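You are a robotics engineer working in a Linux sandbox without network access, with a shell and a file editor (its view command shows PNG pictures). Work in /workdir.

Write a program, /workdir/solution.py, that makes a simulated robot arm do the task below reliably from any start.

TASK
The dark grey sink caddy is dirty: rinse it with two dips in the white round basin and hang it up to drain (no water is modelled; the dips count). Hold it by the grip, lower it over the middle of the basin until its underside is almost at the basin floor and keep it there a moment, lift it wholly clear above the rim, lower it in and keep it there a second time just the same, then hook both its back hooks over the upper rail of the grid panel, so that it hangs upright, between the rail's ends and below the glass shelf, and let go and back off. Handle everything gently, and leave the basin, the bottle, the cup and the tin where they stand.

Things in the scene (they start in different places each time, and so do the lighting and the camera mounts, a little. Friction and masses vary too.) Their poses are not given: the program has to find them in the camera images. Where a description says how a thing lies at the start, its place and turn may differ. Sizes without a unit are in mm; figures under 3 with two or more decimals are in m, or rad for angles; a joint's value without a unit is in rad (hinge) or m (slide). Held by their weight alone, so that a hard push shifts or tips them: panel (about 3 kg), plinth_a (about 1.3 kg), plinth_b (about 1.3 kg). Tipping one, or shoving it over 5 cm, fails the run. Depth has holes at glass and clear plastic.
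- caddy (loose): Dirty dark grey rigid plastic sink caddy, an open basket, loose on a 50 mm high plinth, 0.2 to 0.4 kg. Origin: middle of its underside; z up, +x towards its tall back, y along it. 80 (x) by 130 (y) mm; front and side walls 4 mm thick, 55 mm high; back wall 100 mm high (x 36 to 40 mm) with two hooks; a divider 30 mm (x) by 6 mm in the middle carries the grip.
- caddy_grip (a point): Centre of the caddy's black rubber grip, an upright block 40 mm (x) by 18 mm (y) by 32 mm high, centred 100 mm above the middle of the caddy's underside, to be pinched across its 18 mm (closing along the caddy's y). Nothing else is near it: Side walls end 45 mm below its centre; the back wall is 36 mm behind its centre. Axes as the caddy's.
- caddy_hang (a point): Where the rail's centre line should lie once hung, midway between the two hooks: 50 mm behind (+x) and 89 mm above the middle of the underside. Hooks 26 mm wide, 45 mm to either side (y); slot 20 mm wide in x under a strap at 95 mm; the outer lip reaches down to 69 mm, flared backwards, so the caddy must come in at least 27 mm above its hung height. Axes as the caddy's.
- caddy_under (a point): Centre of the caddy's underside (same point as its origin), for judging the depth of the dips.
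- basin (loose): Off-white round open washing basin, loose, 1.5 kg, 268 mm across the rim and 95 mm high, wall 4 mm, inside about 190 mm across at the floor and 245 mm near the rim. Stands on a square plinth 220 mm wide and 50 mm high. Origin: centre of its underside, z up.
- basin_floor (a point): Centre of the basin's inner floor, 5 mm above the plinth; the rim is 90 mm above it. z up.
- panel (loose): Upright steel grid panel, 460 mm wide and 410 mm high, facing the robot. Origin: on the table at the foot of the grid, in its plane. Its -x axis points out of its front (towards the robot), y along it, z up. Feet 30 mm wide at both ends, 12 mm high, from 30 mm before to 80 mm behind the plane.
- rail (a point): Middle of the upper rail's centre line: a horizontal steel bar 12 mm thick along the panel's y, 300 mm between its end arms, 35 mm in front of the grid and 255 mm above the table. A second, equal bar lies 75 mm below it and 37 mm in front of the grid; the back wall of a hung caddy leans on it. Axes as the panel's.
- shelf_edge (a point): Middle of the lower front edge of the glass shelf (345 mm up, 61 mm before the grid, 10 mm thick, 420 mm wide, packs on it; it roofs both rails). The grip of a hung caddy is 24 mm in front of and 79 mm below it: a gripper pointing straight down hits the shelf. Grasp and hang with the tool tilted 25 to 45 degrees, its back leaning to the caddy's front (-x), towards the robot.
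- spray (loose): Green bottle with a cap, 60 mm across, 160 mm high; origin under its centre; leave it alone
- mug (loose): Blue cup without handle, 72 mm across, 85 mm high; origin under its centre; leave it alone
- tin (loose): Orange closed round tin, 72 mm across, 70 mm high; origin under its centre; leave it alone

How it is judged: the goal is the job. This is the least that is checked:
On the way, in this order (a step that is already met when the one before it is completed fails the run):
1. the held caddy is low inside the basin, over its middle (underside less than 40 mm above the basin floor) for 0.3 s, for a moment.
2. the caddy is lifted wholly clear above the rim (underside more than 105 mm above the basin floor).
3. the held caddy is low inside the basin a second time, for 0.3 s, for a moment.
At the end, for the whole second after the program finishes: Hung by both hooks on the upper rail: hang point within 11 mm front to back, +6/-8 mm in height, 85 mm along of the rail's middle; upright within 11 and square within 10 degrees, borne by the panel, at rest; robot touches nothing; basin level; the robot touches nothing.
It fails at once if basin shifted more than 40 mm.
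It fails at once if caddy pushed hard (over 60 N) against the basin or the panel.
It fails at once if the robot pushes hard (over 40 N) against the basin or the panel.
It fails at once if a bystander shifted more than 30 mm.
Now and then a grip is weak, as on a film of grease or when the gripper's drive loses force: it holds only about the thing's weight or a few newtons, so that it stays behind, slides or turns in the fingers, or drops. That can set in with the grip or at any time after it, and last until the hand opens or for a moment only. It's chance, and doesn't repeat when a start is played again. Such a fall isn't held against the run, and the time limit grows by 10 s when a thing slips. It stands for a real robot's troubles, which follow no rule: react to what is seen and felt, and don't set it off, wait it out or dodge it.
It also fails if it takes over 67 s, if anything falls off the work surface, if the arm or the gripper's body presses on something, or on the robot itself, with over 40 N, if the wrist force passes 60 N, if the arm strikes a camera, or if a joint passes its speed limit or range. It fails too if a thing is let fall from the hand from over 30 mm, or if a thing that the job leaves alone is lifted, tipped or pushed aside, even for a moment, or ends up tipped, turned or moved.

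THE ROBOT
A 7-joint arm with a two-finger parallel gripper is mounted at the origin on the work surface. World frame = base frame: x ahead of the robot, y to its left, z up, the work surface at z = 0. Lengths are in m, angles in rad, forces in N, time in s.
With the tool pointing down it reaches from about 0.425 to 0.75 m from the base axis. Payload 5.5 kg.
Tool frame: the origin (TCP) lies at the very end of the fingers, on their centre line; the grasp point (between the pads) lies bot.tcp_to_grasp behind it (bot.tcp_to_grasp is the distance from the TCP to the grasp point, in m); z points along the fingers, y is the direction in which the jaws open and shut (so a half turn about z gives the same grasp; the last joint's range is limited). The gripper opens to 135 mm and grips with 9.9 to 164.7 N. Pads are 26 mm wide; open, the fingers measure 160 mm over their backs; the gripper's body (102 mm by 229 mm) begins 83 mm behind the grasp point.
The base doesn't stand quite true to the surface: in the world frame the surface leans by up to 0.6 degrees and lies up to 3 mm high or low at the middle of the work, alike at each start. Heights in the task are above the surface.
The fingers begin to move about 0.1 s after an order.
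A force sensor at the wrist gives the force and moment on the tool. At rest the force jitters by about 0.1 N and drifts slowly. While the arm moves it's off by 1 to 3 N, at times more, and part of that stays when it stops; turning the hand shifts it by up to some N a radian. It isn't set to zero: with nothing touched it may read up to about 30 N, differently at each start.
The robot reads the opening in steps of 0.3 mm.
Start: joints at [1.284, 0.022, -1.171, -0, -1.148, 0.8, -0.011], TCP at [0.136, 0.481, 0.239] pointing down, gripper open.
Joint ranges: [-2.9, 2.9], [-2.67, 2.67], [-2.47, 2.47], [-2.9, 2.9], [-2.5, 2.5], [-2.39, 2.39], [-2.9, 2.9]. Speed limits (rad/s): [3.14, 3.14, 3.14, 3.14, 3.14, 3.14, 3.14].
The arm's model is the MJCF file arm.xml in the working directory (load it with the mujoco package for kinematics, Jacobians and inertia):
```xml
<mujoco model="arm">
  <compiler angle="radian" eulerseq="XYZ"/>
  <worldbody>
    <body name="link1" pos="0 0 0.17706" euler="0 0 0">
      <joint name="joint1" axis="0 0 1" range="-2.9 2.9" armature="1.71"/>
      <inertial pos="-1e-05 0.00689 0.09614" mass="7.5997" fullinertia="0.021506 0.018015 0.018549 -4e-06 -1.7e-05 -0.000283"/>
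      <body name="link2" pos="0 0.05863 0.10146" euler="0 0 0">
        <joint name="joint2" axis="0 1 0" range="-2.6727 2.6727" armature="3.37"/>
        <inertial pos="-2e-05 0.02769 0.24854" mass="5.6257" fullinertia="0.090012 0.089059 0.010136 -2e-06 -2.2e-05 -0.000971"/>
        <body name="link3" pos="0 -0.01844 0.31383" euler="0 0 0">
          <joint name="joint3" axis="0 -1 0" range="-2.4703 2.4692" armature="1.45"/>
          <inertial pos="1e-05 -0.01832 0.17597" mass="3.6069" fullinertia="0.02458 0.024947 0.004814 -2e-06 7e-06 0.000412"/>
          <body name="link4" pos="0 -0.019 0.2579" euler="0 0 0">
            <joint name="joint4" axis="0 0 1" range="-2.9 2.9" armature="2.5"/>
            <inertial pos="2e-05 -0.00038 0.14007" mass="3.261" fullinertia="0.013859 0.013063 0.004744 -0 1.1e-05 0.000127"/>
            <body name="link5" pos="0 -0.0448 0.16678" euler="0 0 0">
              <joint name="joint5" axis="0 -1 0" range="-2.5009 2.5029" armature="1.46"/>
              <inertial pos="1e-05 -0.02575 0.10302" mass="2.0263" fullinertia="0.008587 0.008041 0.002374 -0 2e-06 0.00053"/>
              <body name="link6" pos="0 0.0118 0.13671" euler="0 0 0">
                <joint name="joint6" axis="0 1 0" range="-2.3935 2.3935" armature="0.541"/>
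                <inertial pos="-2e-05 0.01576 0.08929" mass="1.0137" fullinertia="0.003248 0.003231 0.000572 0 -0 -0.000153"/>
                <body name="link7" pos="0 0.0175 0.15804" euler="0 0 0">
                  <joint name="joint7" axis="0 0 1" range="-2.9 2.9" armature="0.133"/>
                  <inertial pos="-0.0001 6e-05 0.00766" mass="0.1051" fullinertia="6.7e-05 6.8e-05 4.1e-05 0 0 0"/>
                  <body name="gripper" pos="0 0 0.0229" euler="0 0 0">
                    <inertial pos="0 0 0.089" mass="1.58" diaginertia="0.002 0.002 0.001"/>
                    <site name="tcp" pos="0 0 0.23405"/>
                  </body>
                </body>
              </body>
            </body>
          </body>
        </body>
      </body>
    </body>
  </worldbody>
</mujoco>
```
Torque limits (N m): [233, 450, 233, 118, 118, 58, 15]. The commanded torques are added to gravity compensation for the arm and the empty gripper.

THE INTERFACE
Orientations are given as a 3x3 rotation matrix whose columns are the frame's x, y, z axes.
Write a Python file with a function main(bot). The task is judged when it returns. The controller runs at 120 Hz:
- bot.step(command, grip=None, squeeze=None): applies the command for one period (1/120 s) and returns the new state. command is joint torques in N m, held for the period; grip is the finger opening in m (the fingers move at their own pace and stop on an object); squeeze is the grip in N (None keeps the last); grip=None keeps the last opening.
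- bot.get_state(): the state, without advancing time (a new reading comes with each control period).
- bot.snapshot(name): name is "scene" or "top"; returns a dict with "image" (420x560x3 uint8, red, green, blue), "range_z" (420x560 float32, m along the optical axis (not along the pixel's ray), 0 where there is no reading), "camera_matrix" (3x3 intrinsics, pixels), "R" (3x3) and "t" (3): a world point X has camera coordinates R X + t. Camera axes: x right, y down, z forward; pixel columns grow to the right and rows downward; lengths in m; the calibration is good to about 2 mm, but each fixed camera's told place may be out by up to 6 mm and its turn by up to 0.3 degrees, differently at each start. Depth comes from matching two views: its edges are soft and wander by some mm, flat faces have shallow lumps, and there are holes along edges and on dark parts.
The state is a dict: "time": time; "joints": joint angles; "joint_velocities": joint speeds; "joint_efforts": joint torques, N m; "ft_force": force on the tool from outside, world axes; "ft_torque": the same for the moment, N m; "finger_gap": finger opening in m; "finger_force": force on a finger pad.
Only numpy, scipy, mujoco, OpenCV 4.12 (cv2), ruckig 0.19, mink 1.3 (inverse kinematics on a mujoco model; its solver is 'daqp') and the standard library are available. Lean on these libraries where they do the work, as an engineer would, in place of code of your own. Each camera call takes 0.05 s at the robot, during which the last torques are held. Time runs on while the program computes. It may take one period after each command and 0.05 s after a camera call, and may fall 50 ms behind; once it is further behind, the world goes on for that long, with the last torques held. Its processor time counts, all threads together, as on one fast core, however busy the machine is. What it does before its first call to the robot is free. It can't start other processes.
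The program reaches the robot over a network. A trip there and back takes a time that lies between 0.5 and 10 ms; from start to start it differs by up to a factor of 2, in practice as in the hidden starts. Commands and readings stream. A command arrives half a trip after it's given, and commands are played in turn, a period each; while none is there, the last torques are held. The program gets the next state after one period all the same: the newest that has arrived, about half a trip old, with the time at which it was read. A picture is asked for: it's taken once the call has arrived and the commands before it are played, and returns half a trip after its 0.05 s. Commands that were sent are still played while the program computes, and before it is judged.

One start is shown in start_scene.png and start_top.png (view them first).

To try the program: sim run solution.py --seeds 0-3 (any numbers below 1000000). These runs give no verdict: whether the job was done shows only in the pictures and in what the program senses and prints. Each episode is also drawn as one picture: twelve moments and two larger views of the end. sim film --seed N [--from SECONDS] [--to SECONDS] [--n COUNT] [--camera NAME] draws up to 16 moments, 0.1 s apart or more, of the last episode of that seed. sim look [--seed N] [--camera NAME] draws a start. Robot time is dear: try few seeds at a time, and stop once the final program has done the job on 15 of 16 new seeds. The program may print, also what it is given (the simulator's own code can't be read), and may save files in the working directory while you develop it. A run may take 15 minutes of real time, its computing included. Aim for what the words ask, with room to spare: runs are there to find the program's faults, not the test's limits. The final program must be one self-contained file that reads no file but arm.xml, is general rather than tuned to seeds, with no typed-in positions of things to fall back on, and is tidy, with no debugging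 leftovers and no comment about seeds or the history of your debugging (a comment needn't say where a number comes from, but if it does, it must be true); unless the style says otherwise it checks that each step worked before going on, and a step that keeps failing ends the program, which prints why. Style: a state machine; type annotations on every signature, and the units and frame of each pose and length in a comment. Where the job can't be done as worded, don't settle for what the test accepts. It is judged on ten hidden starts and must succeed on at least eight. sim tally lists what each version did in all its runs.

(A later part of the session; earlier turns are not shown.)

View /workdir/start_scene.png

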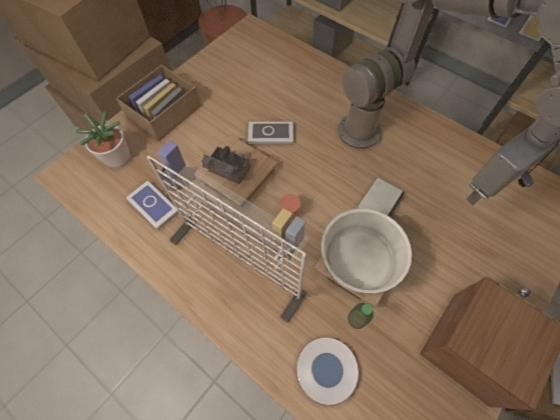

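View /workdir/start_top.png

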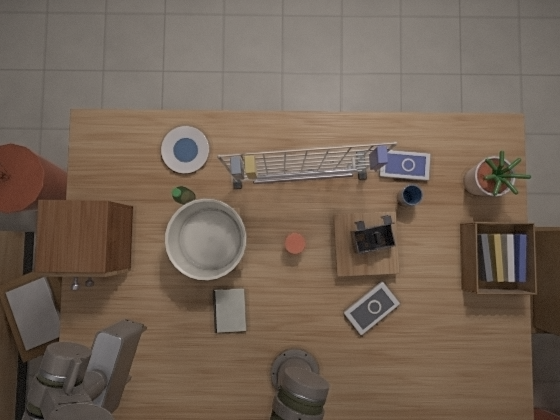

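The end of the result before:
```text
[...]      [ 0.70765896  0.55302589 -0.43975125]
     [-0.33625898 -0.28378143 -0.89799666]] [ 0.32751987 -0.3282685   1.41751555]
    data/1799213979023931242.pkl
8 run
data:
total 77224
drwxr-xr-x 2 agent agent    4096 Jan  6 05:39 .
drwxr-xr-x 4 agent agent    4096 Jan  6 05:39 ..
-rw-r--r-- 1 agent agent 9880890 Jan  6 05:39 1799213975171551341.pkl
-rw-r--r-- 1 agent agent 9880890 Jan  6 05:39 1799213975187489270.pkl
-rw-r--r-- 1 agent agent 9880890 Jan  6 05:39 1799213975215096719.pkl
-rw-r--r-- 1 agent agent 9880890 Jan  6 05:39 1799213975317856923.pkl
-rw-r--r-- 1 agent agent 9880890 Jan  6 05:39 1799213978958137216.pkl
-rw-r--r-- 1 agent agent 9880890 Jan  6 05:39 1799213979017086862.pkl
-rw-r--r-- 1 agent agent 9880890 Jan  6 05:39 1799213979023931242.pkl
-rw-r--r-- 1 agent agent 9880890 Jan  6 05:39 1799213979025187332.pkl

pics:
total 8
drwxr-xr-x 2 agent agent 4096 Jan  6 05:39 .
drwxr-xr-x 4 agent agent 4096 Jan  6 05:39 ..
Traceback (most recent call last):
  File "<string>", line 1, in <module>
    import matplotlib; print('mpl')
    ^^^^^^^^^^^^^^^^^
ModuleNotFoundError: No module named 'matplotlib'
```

```bash
cd /workdir/data; i=0; for f in 1799213975317856923 1799213975215096719 1799213975187489270 1799213975171551341 1799213979025187332 1799213978958137216 1799213979017086862 1799213979023931242; do mv $f.pkl s$i.pkl; i=$((i+1)); done; cd ..
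cat > v1.py <<'E'
import pickle,cv2,numpy as np
for cam in ('top','scene'):
    ims=[]
    for i in range(8):
        d=pickle.load(open(f'data/s{i}.pkl','rb'))
        ims.append(d[cam,0]['image'][:,:,::-1])
    cv2.imwrite(f'pics/all_{cam}.png',np.vstack([np.hstack(ims[i:i+3]+[ims[0]*0]*(i==6)) for i in (0,3,6)]))
def cloud(s):
    K=s['camera_matrix'];z=s['range_z'];v,u=np.indices(z.shape)
    P=np.stack([(u-K[0,2])/K[0,0]*z,(v-K[1,2])/K[1,1]*z,z],-1)
    return (P-s['t'])@s['R']
d=pickle.load(open('data/s0.pkl','rb'))
rows=[]
for cam,(x0,y0) in (('top',(150,120)),('scene',(130,110))):
    s=d[cam,0];W=cloud(s)
    h=cv2.applyColorMap(np.clip(W[...,2]/0.42*255,0,255).astype(np.uint8),cv2.COLORMAP_TURBO);h[s['range_z']==0]=0
    rows.append(np.hstack([cv2.resize(a[y0:y0+200,x0:x0+290],None,fx=3.4,fy=3.4,interpolation=cv2.INTER_NEAREST) for a in (s['image'][:,:,::-1],h)]))
    a,b=d[cam,0]['range_z'],d[cam,1]['range_z'];m=(a>0)&(b>0)
    print(np.percentile(abs(a-b)[m],[50,90,99]),((a>0)!=(b>0)).mean(), np.std(d[cam,0]['image'].astype(float)-d[cam,1]['image']))
cv2.imwrite('pics/z.png',np.vstack(rows))
E
python v1.py
```

View /workdir/pics/all_top.png

View /workdir/pics/all_scene.png

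View /workdir/pics/z.png

```text
[0.00370032 0.01159197 0.02302121] 0.02848639455782313 2.2635326605798274
[0.00347185 0.01121314 0.02618694] 0.033898809523809526 2.2841061496886956
```

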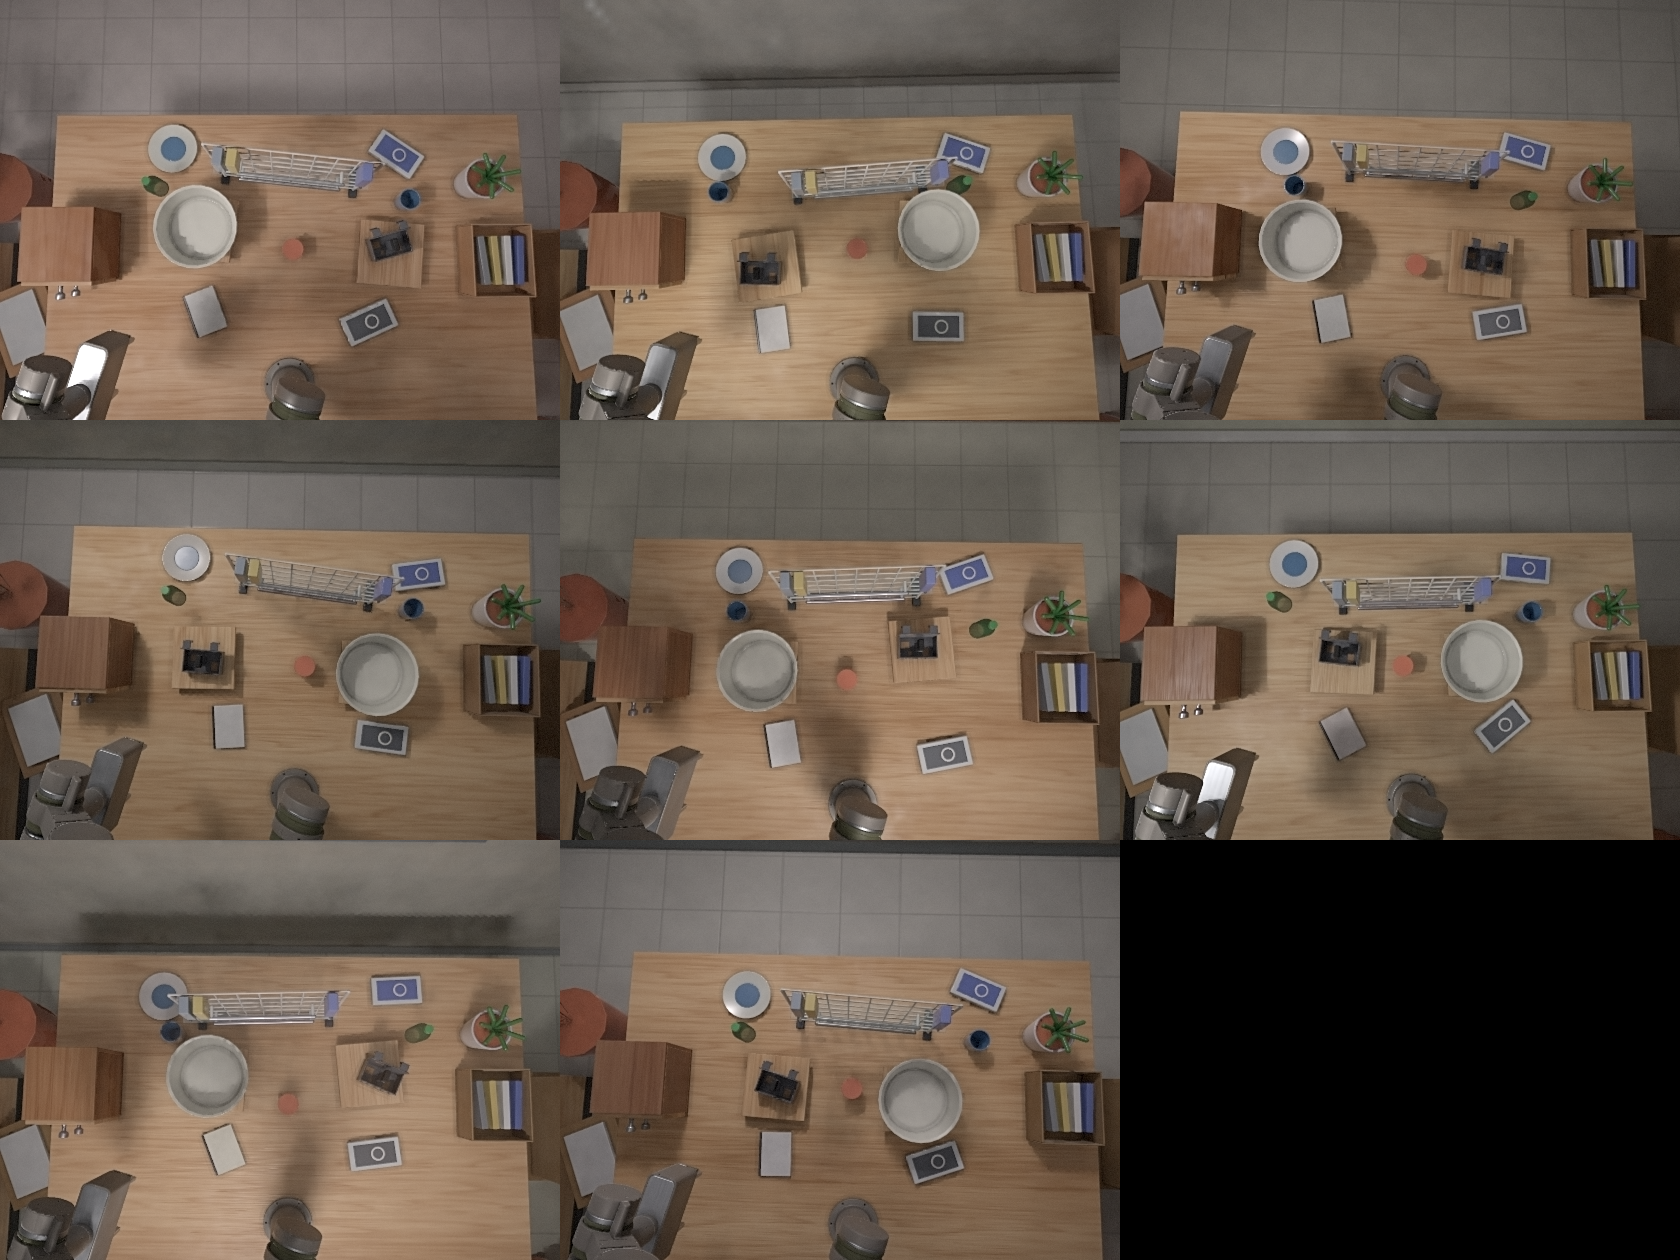

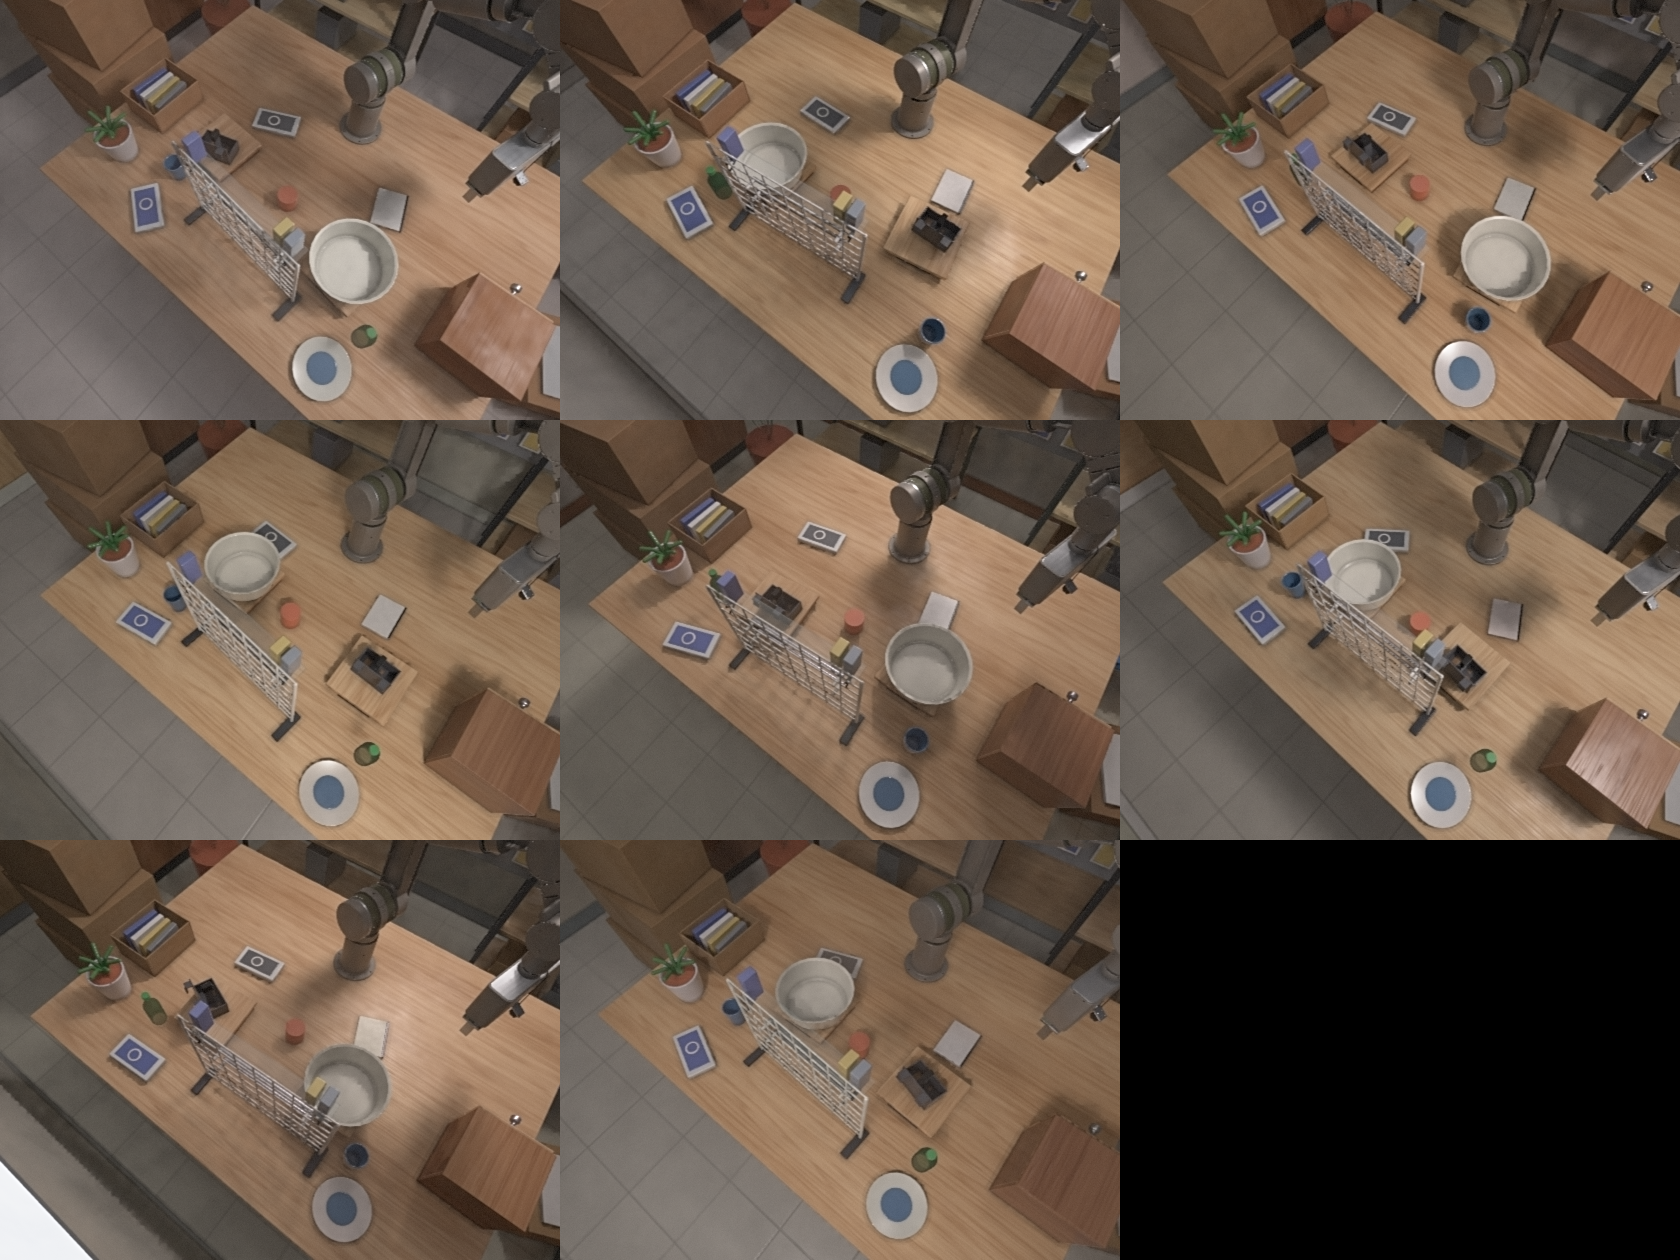

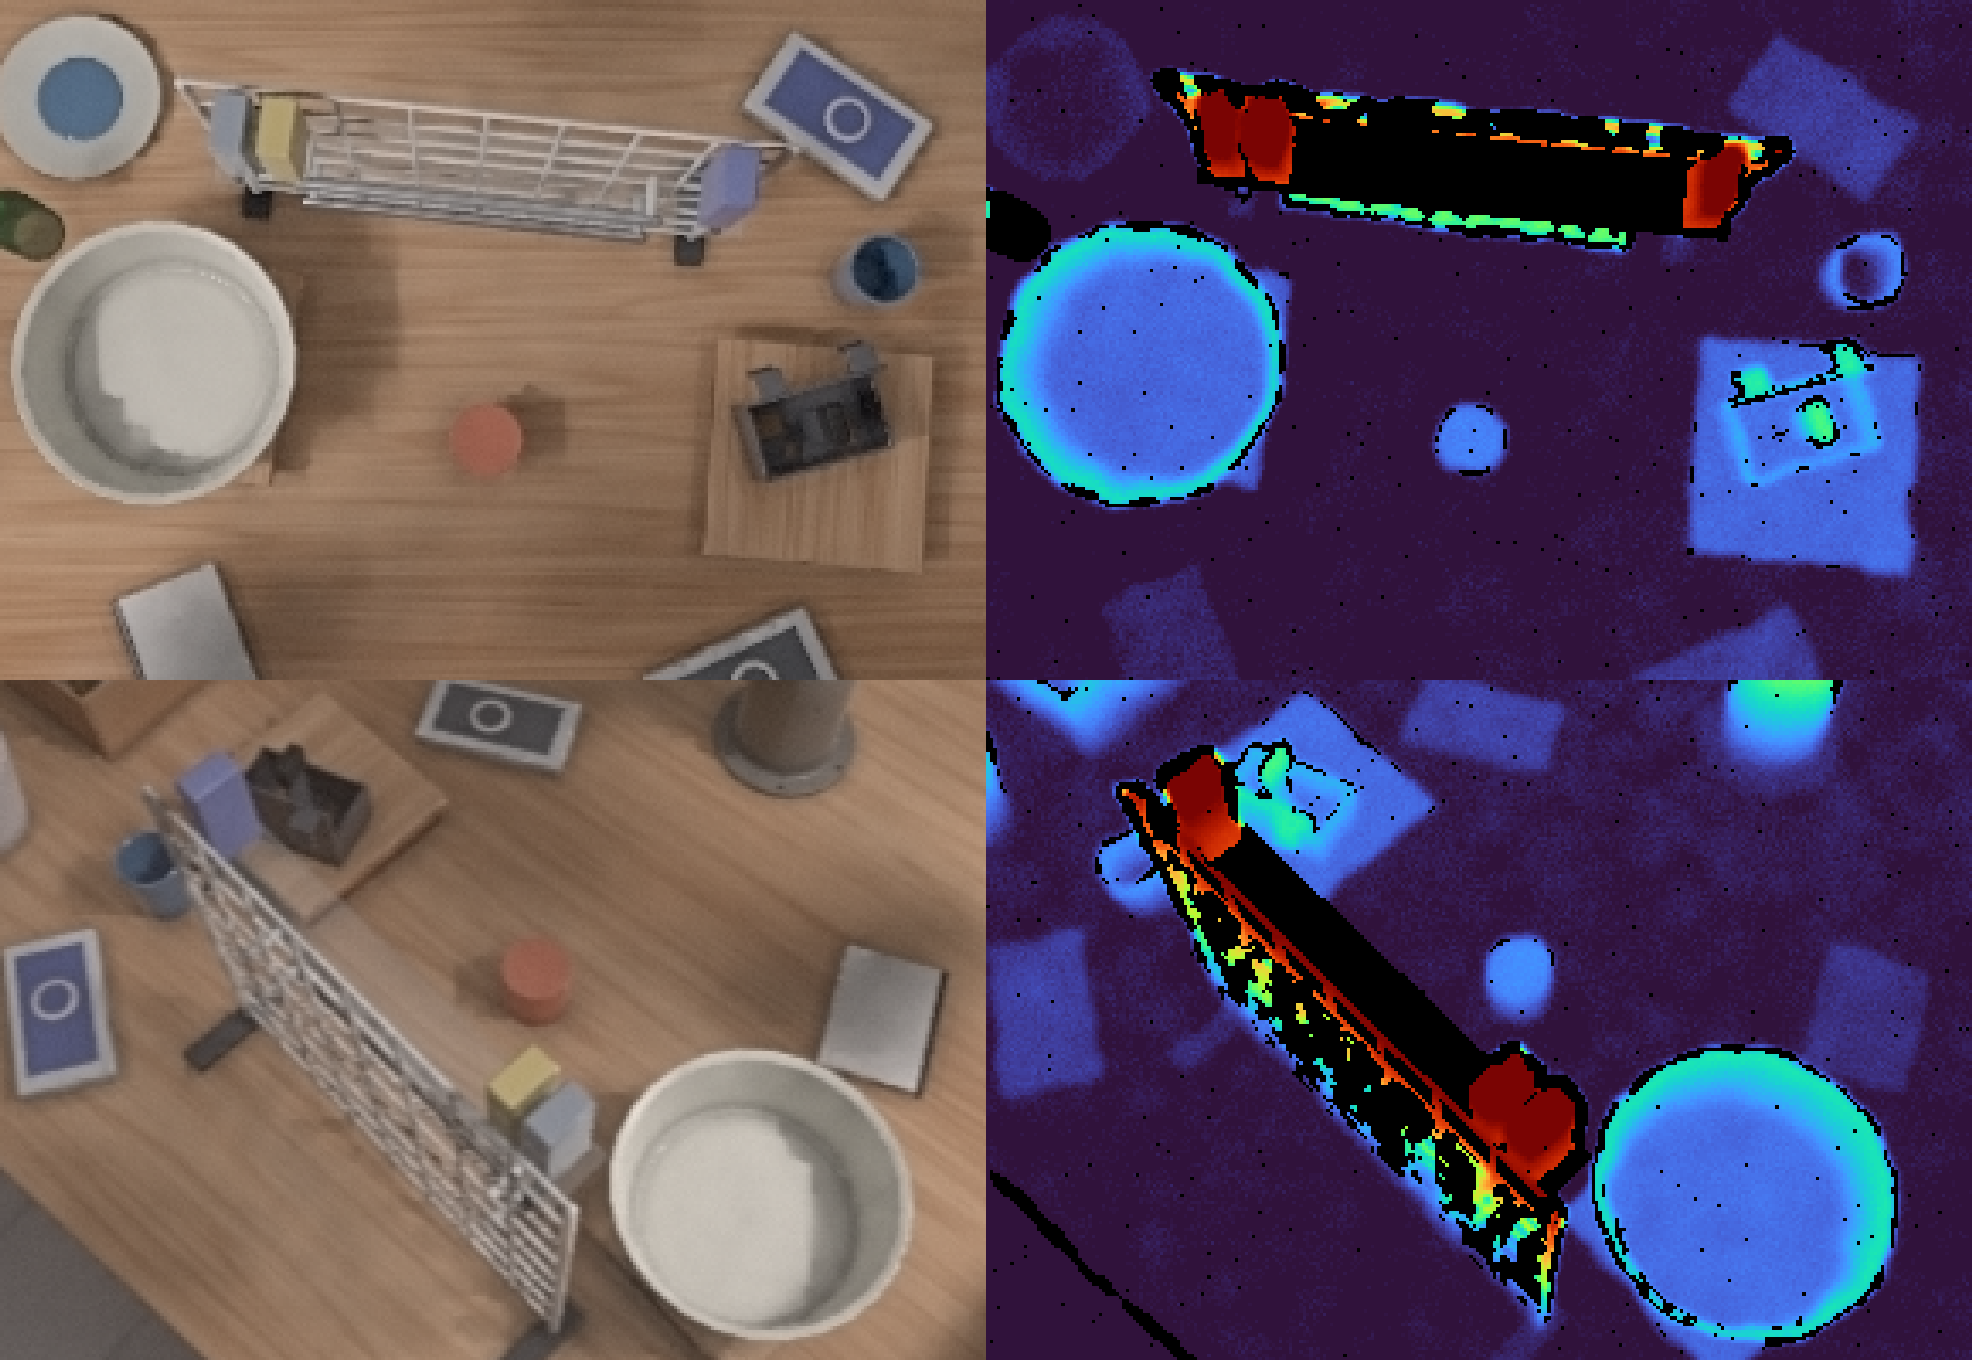

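```bash
cd /workdir; sim look --seed 0 --camera foo; sim look --seed 0; cat > common.py <<'E'
import pickle,cv2,numpy as np,warnings
warnings.simplefilter('ignore')
def load(i,cam):
    d=pickle.load(open(f'data/s{i}.pkl','rb'))
    ss=[d[cam,k] for k in range(3)]
    s=dict(ss[0]); s['image']=np.mean([x['image'] for x in ss],0).astype(np.float32)
    z=np.array([x['range_z'] for x in ss]);z[z==0]=np.nan
    s['range_z']=np.nanmean(z,0);return s
def cloud(s):
    K=s['camera_matrix'];z=s['range_z'];v,u=np.indices(z.shape)
    P=np.stack([(u-K[0,2])/K[0,0]*z,(v-K[1,2])/K[1,1]*z,z],-1)
    return (P-s['t'])@s['R']
def proj(s,X):
    P=(np.asarray(X)@s['R'].T+s['t'])@s['camera_matrix'].T
    return P[...,:2]/P[...,2:]
E
cat > v2.py <<'E'
from common import *
tiles=[]
for i in range(8):
    s=load(i,'top');W=cloud(s);g=s['image'].mean(2)
    m=(W[...,2]>.07)&(W[...,2]<.18)&(g<60)&(abs(W[...,1])<.42)&(W[...,0]>.28)&(W[...,0]<.56)
    c=np.median(W[m],0);print(i,c)
    for cam in('top','scene'):
        s=load(i,cam);W=cloud(s);u,v=proj(s,c).astype(int)
        ok=(abs(W[...,2])<.015)&(W[...,0]>.1)&(W[...,0]<.8)&(abs(W[...,1])<.5)
        P=W[ok]
        for it in range(4):
            A=np.c_[P[:,:2]-[.5,0],np.ones(len(P))];co=np.linalg.lstsq(A,P[:,2],rcond=None)[0];P=P[abs(A@co-P[:,2])<.004]
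        print('  ',cam,np.degrees(co[:2]).round(2),(co[2]*1e3).round(1),(-s['R'].T@s['t']).round(3))
        h=cv2.applyColorMap(np.clip(np.nan_to_num(W[...,2]-.04)/0.14*255,0,255).astype(np.uint8),cv2.COLORMAP_TURBO);h[np.isnan(W[...,2])]=0
        im=(255*(s['image'][:,:,::-1]/255)**.65).astype(np.uint8)
        tiles.append(np.hstack([cv2.resize(a[v-34:v+34,u-34:u+34],None,fx=7,fy=7,interpolation=ip) for a,ip in ((im,cv2.INTER_CUBIC),(h,cv2.INTER_NEAREST))]))
for k in range(2):
    cv2.imwrite(f'pics/c{k}.png',np.vstack([np.hstack(tiles[j:j+2]) for j in range(8*k,8*k+8,2)]))
rows=[]
for i in (0,4,6,1):
    s=load(i,'top');W=cloud(s)
    h=cv2.applyColorMap(np.clip(np.nan_to_num(W[...,2])/0.45*255,0,255).astype(np.uint8),cv2.COLORMAP_TURBO);h[np.isnan(W[...,2])]=0
    rows.append(np.hstack([cv2.resize(a[130:210,160:410],None,fx=4,fy=4,interpolation=ip) for a,ip in ((s['image'][:,:,::-1].astype(np.uint8),cv2.INTER_CUBIC),(h,0))]))
cv2.imwrite('pics/p.png',np.vstack(rows))
E
python v2.py
```

View /workdir/pics/c0.png

View /workdir/pics/p.png

```text
picture: /workdir/pics/look_2.png
0 [ 0.4755315  -0.35283551  0.08814819]
   top [-0.14 -0.42] -1.7 [0.462 0.044 1.341]
   scene [-0.34 -0.25] 2.2 [0.918 0.345 1.172]
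1 [0.39166588 0.32500994 0.0932007 ]
   top [-0.17 -0.24] -8.0 [0.445 0.055 1.362]
   scene [-0.06 -0.35] -9.6 [0.921 0.323 1.134]
2 [ 0.43419801 -0.2650862   0.0886349 ]
   top [ 0.02 -0.47] 0.9 [0.456 0.072 1.368]
   scene [-0.1  -0.15] -1.8 [0.938 0.351 1.158]
3 [0.4610439  0.32231051 0.0837715 ]
   top [-0.23 -0.67] 2.8 [0.469 0.055 1.369]
   scene [-0.06 -0.61] -1.7 [0.937 0.335 1.159]
4 [ 0.53599511 -0.21574909  0.09580527]
   top [-0.28 -0.45] -2.5 [0.446 0.042 1.366]
   scene [-0.29 -0.41] 7.0 [0.934 0.36  1.159]
5 [0.51690022 0.23899599 0.09374615]
   top [-0.15 -0.43] 1.2 [0.454 0.067 1.353]
   scene [-0.3 -0.6] 3.5 [0.925 0.332 1.158]
6 [ 0.50382216 -0.32007277  0.09470559]
   top [-0.08 -0.71] 1.0 [0.482 0.041 1.356]
   scene [ 0.02 -0.45] -0.1 [0.92  0.339 1.165]
7 [0.46096777 0.26524315 0.08428723]
   top [ 0.09 -0.53] 3.3 [0.441 0.045 1.347]
   scene [-0.31 -0.41] -6.1 [0.912 0.327 1.133]
refused: cameras: scene, top
```

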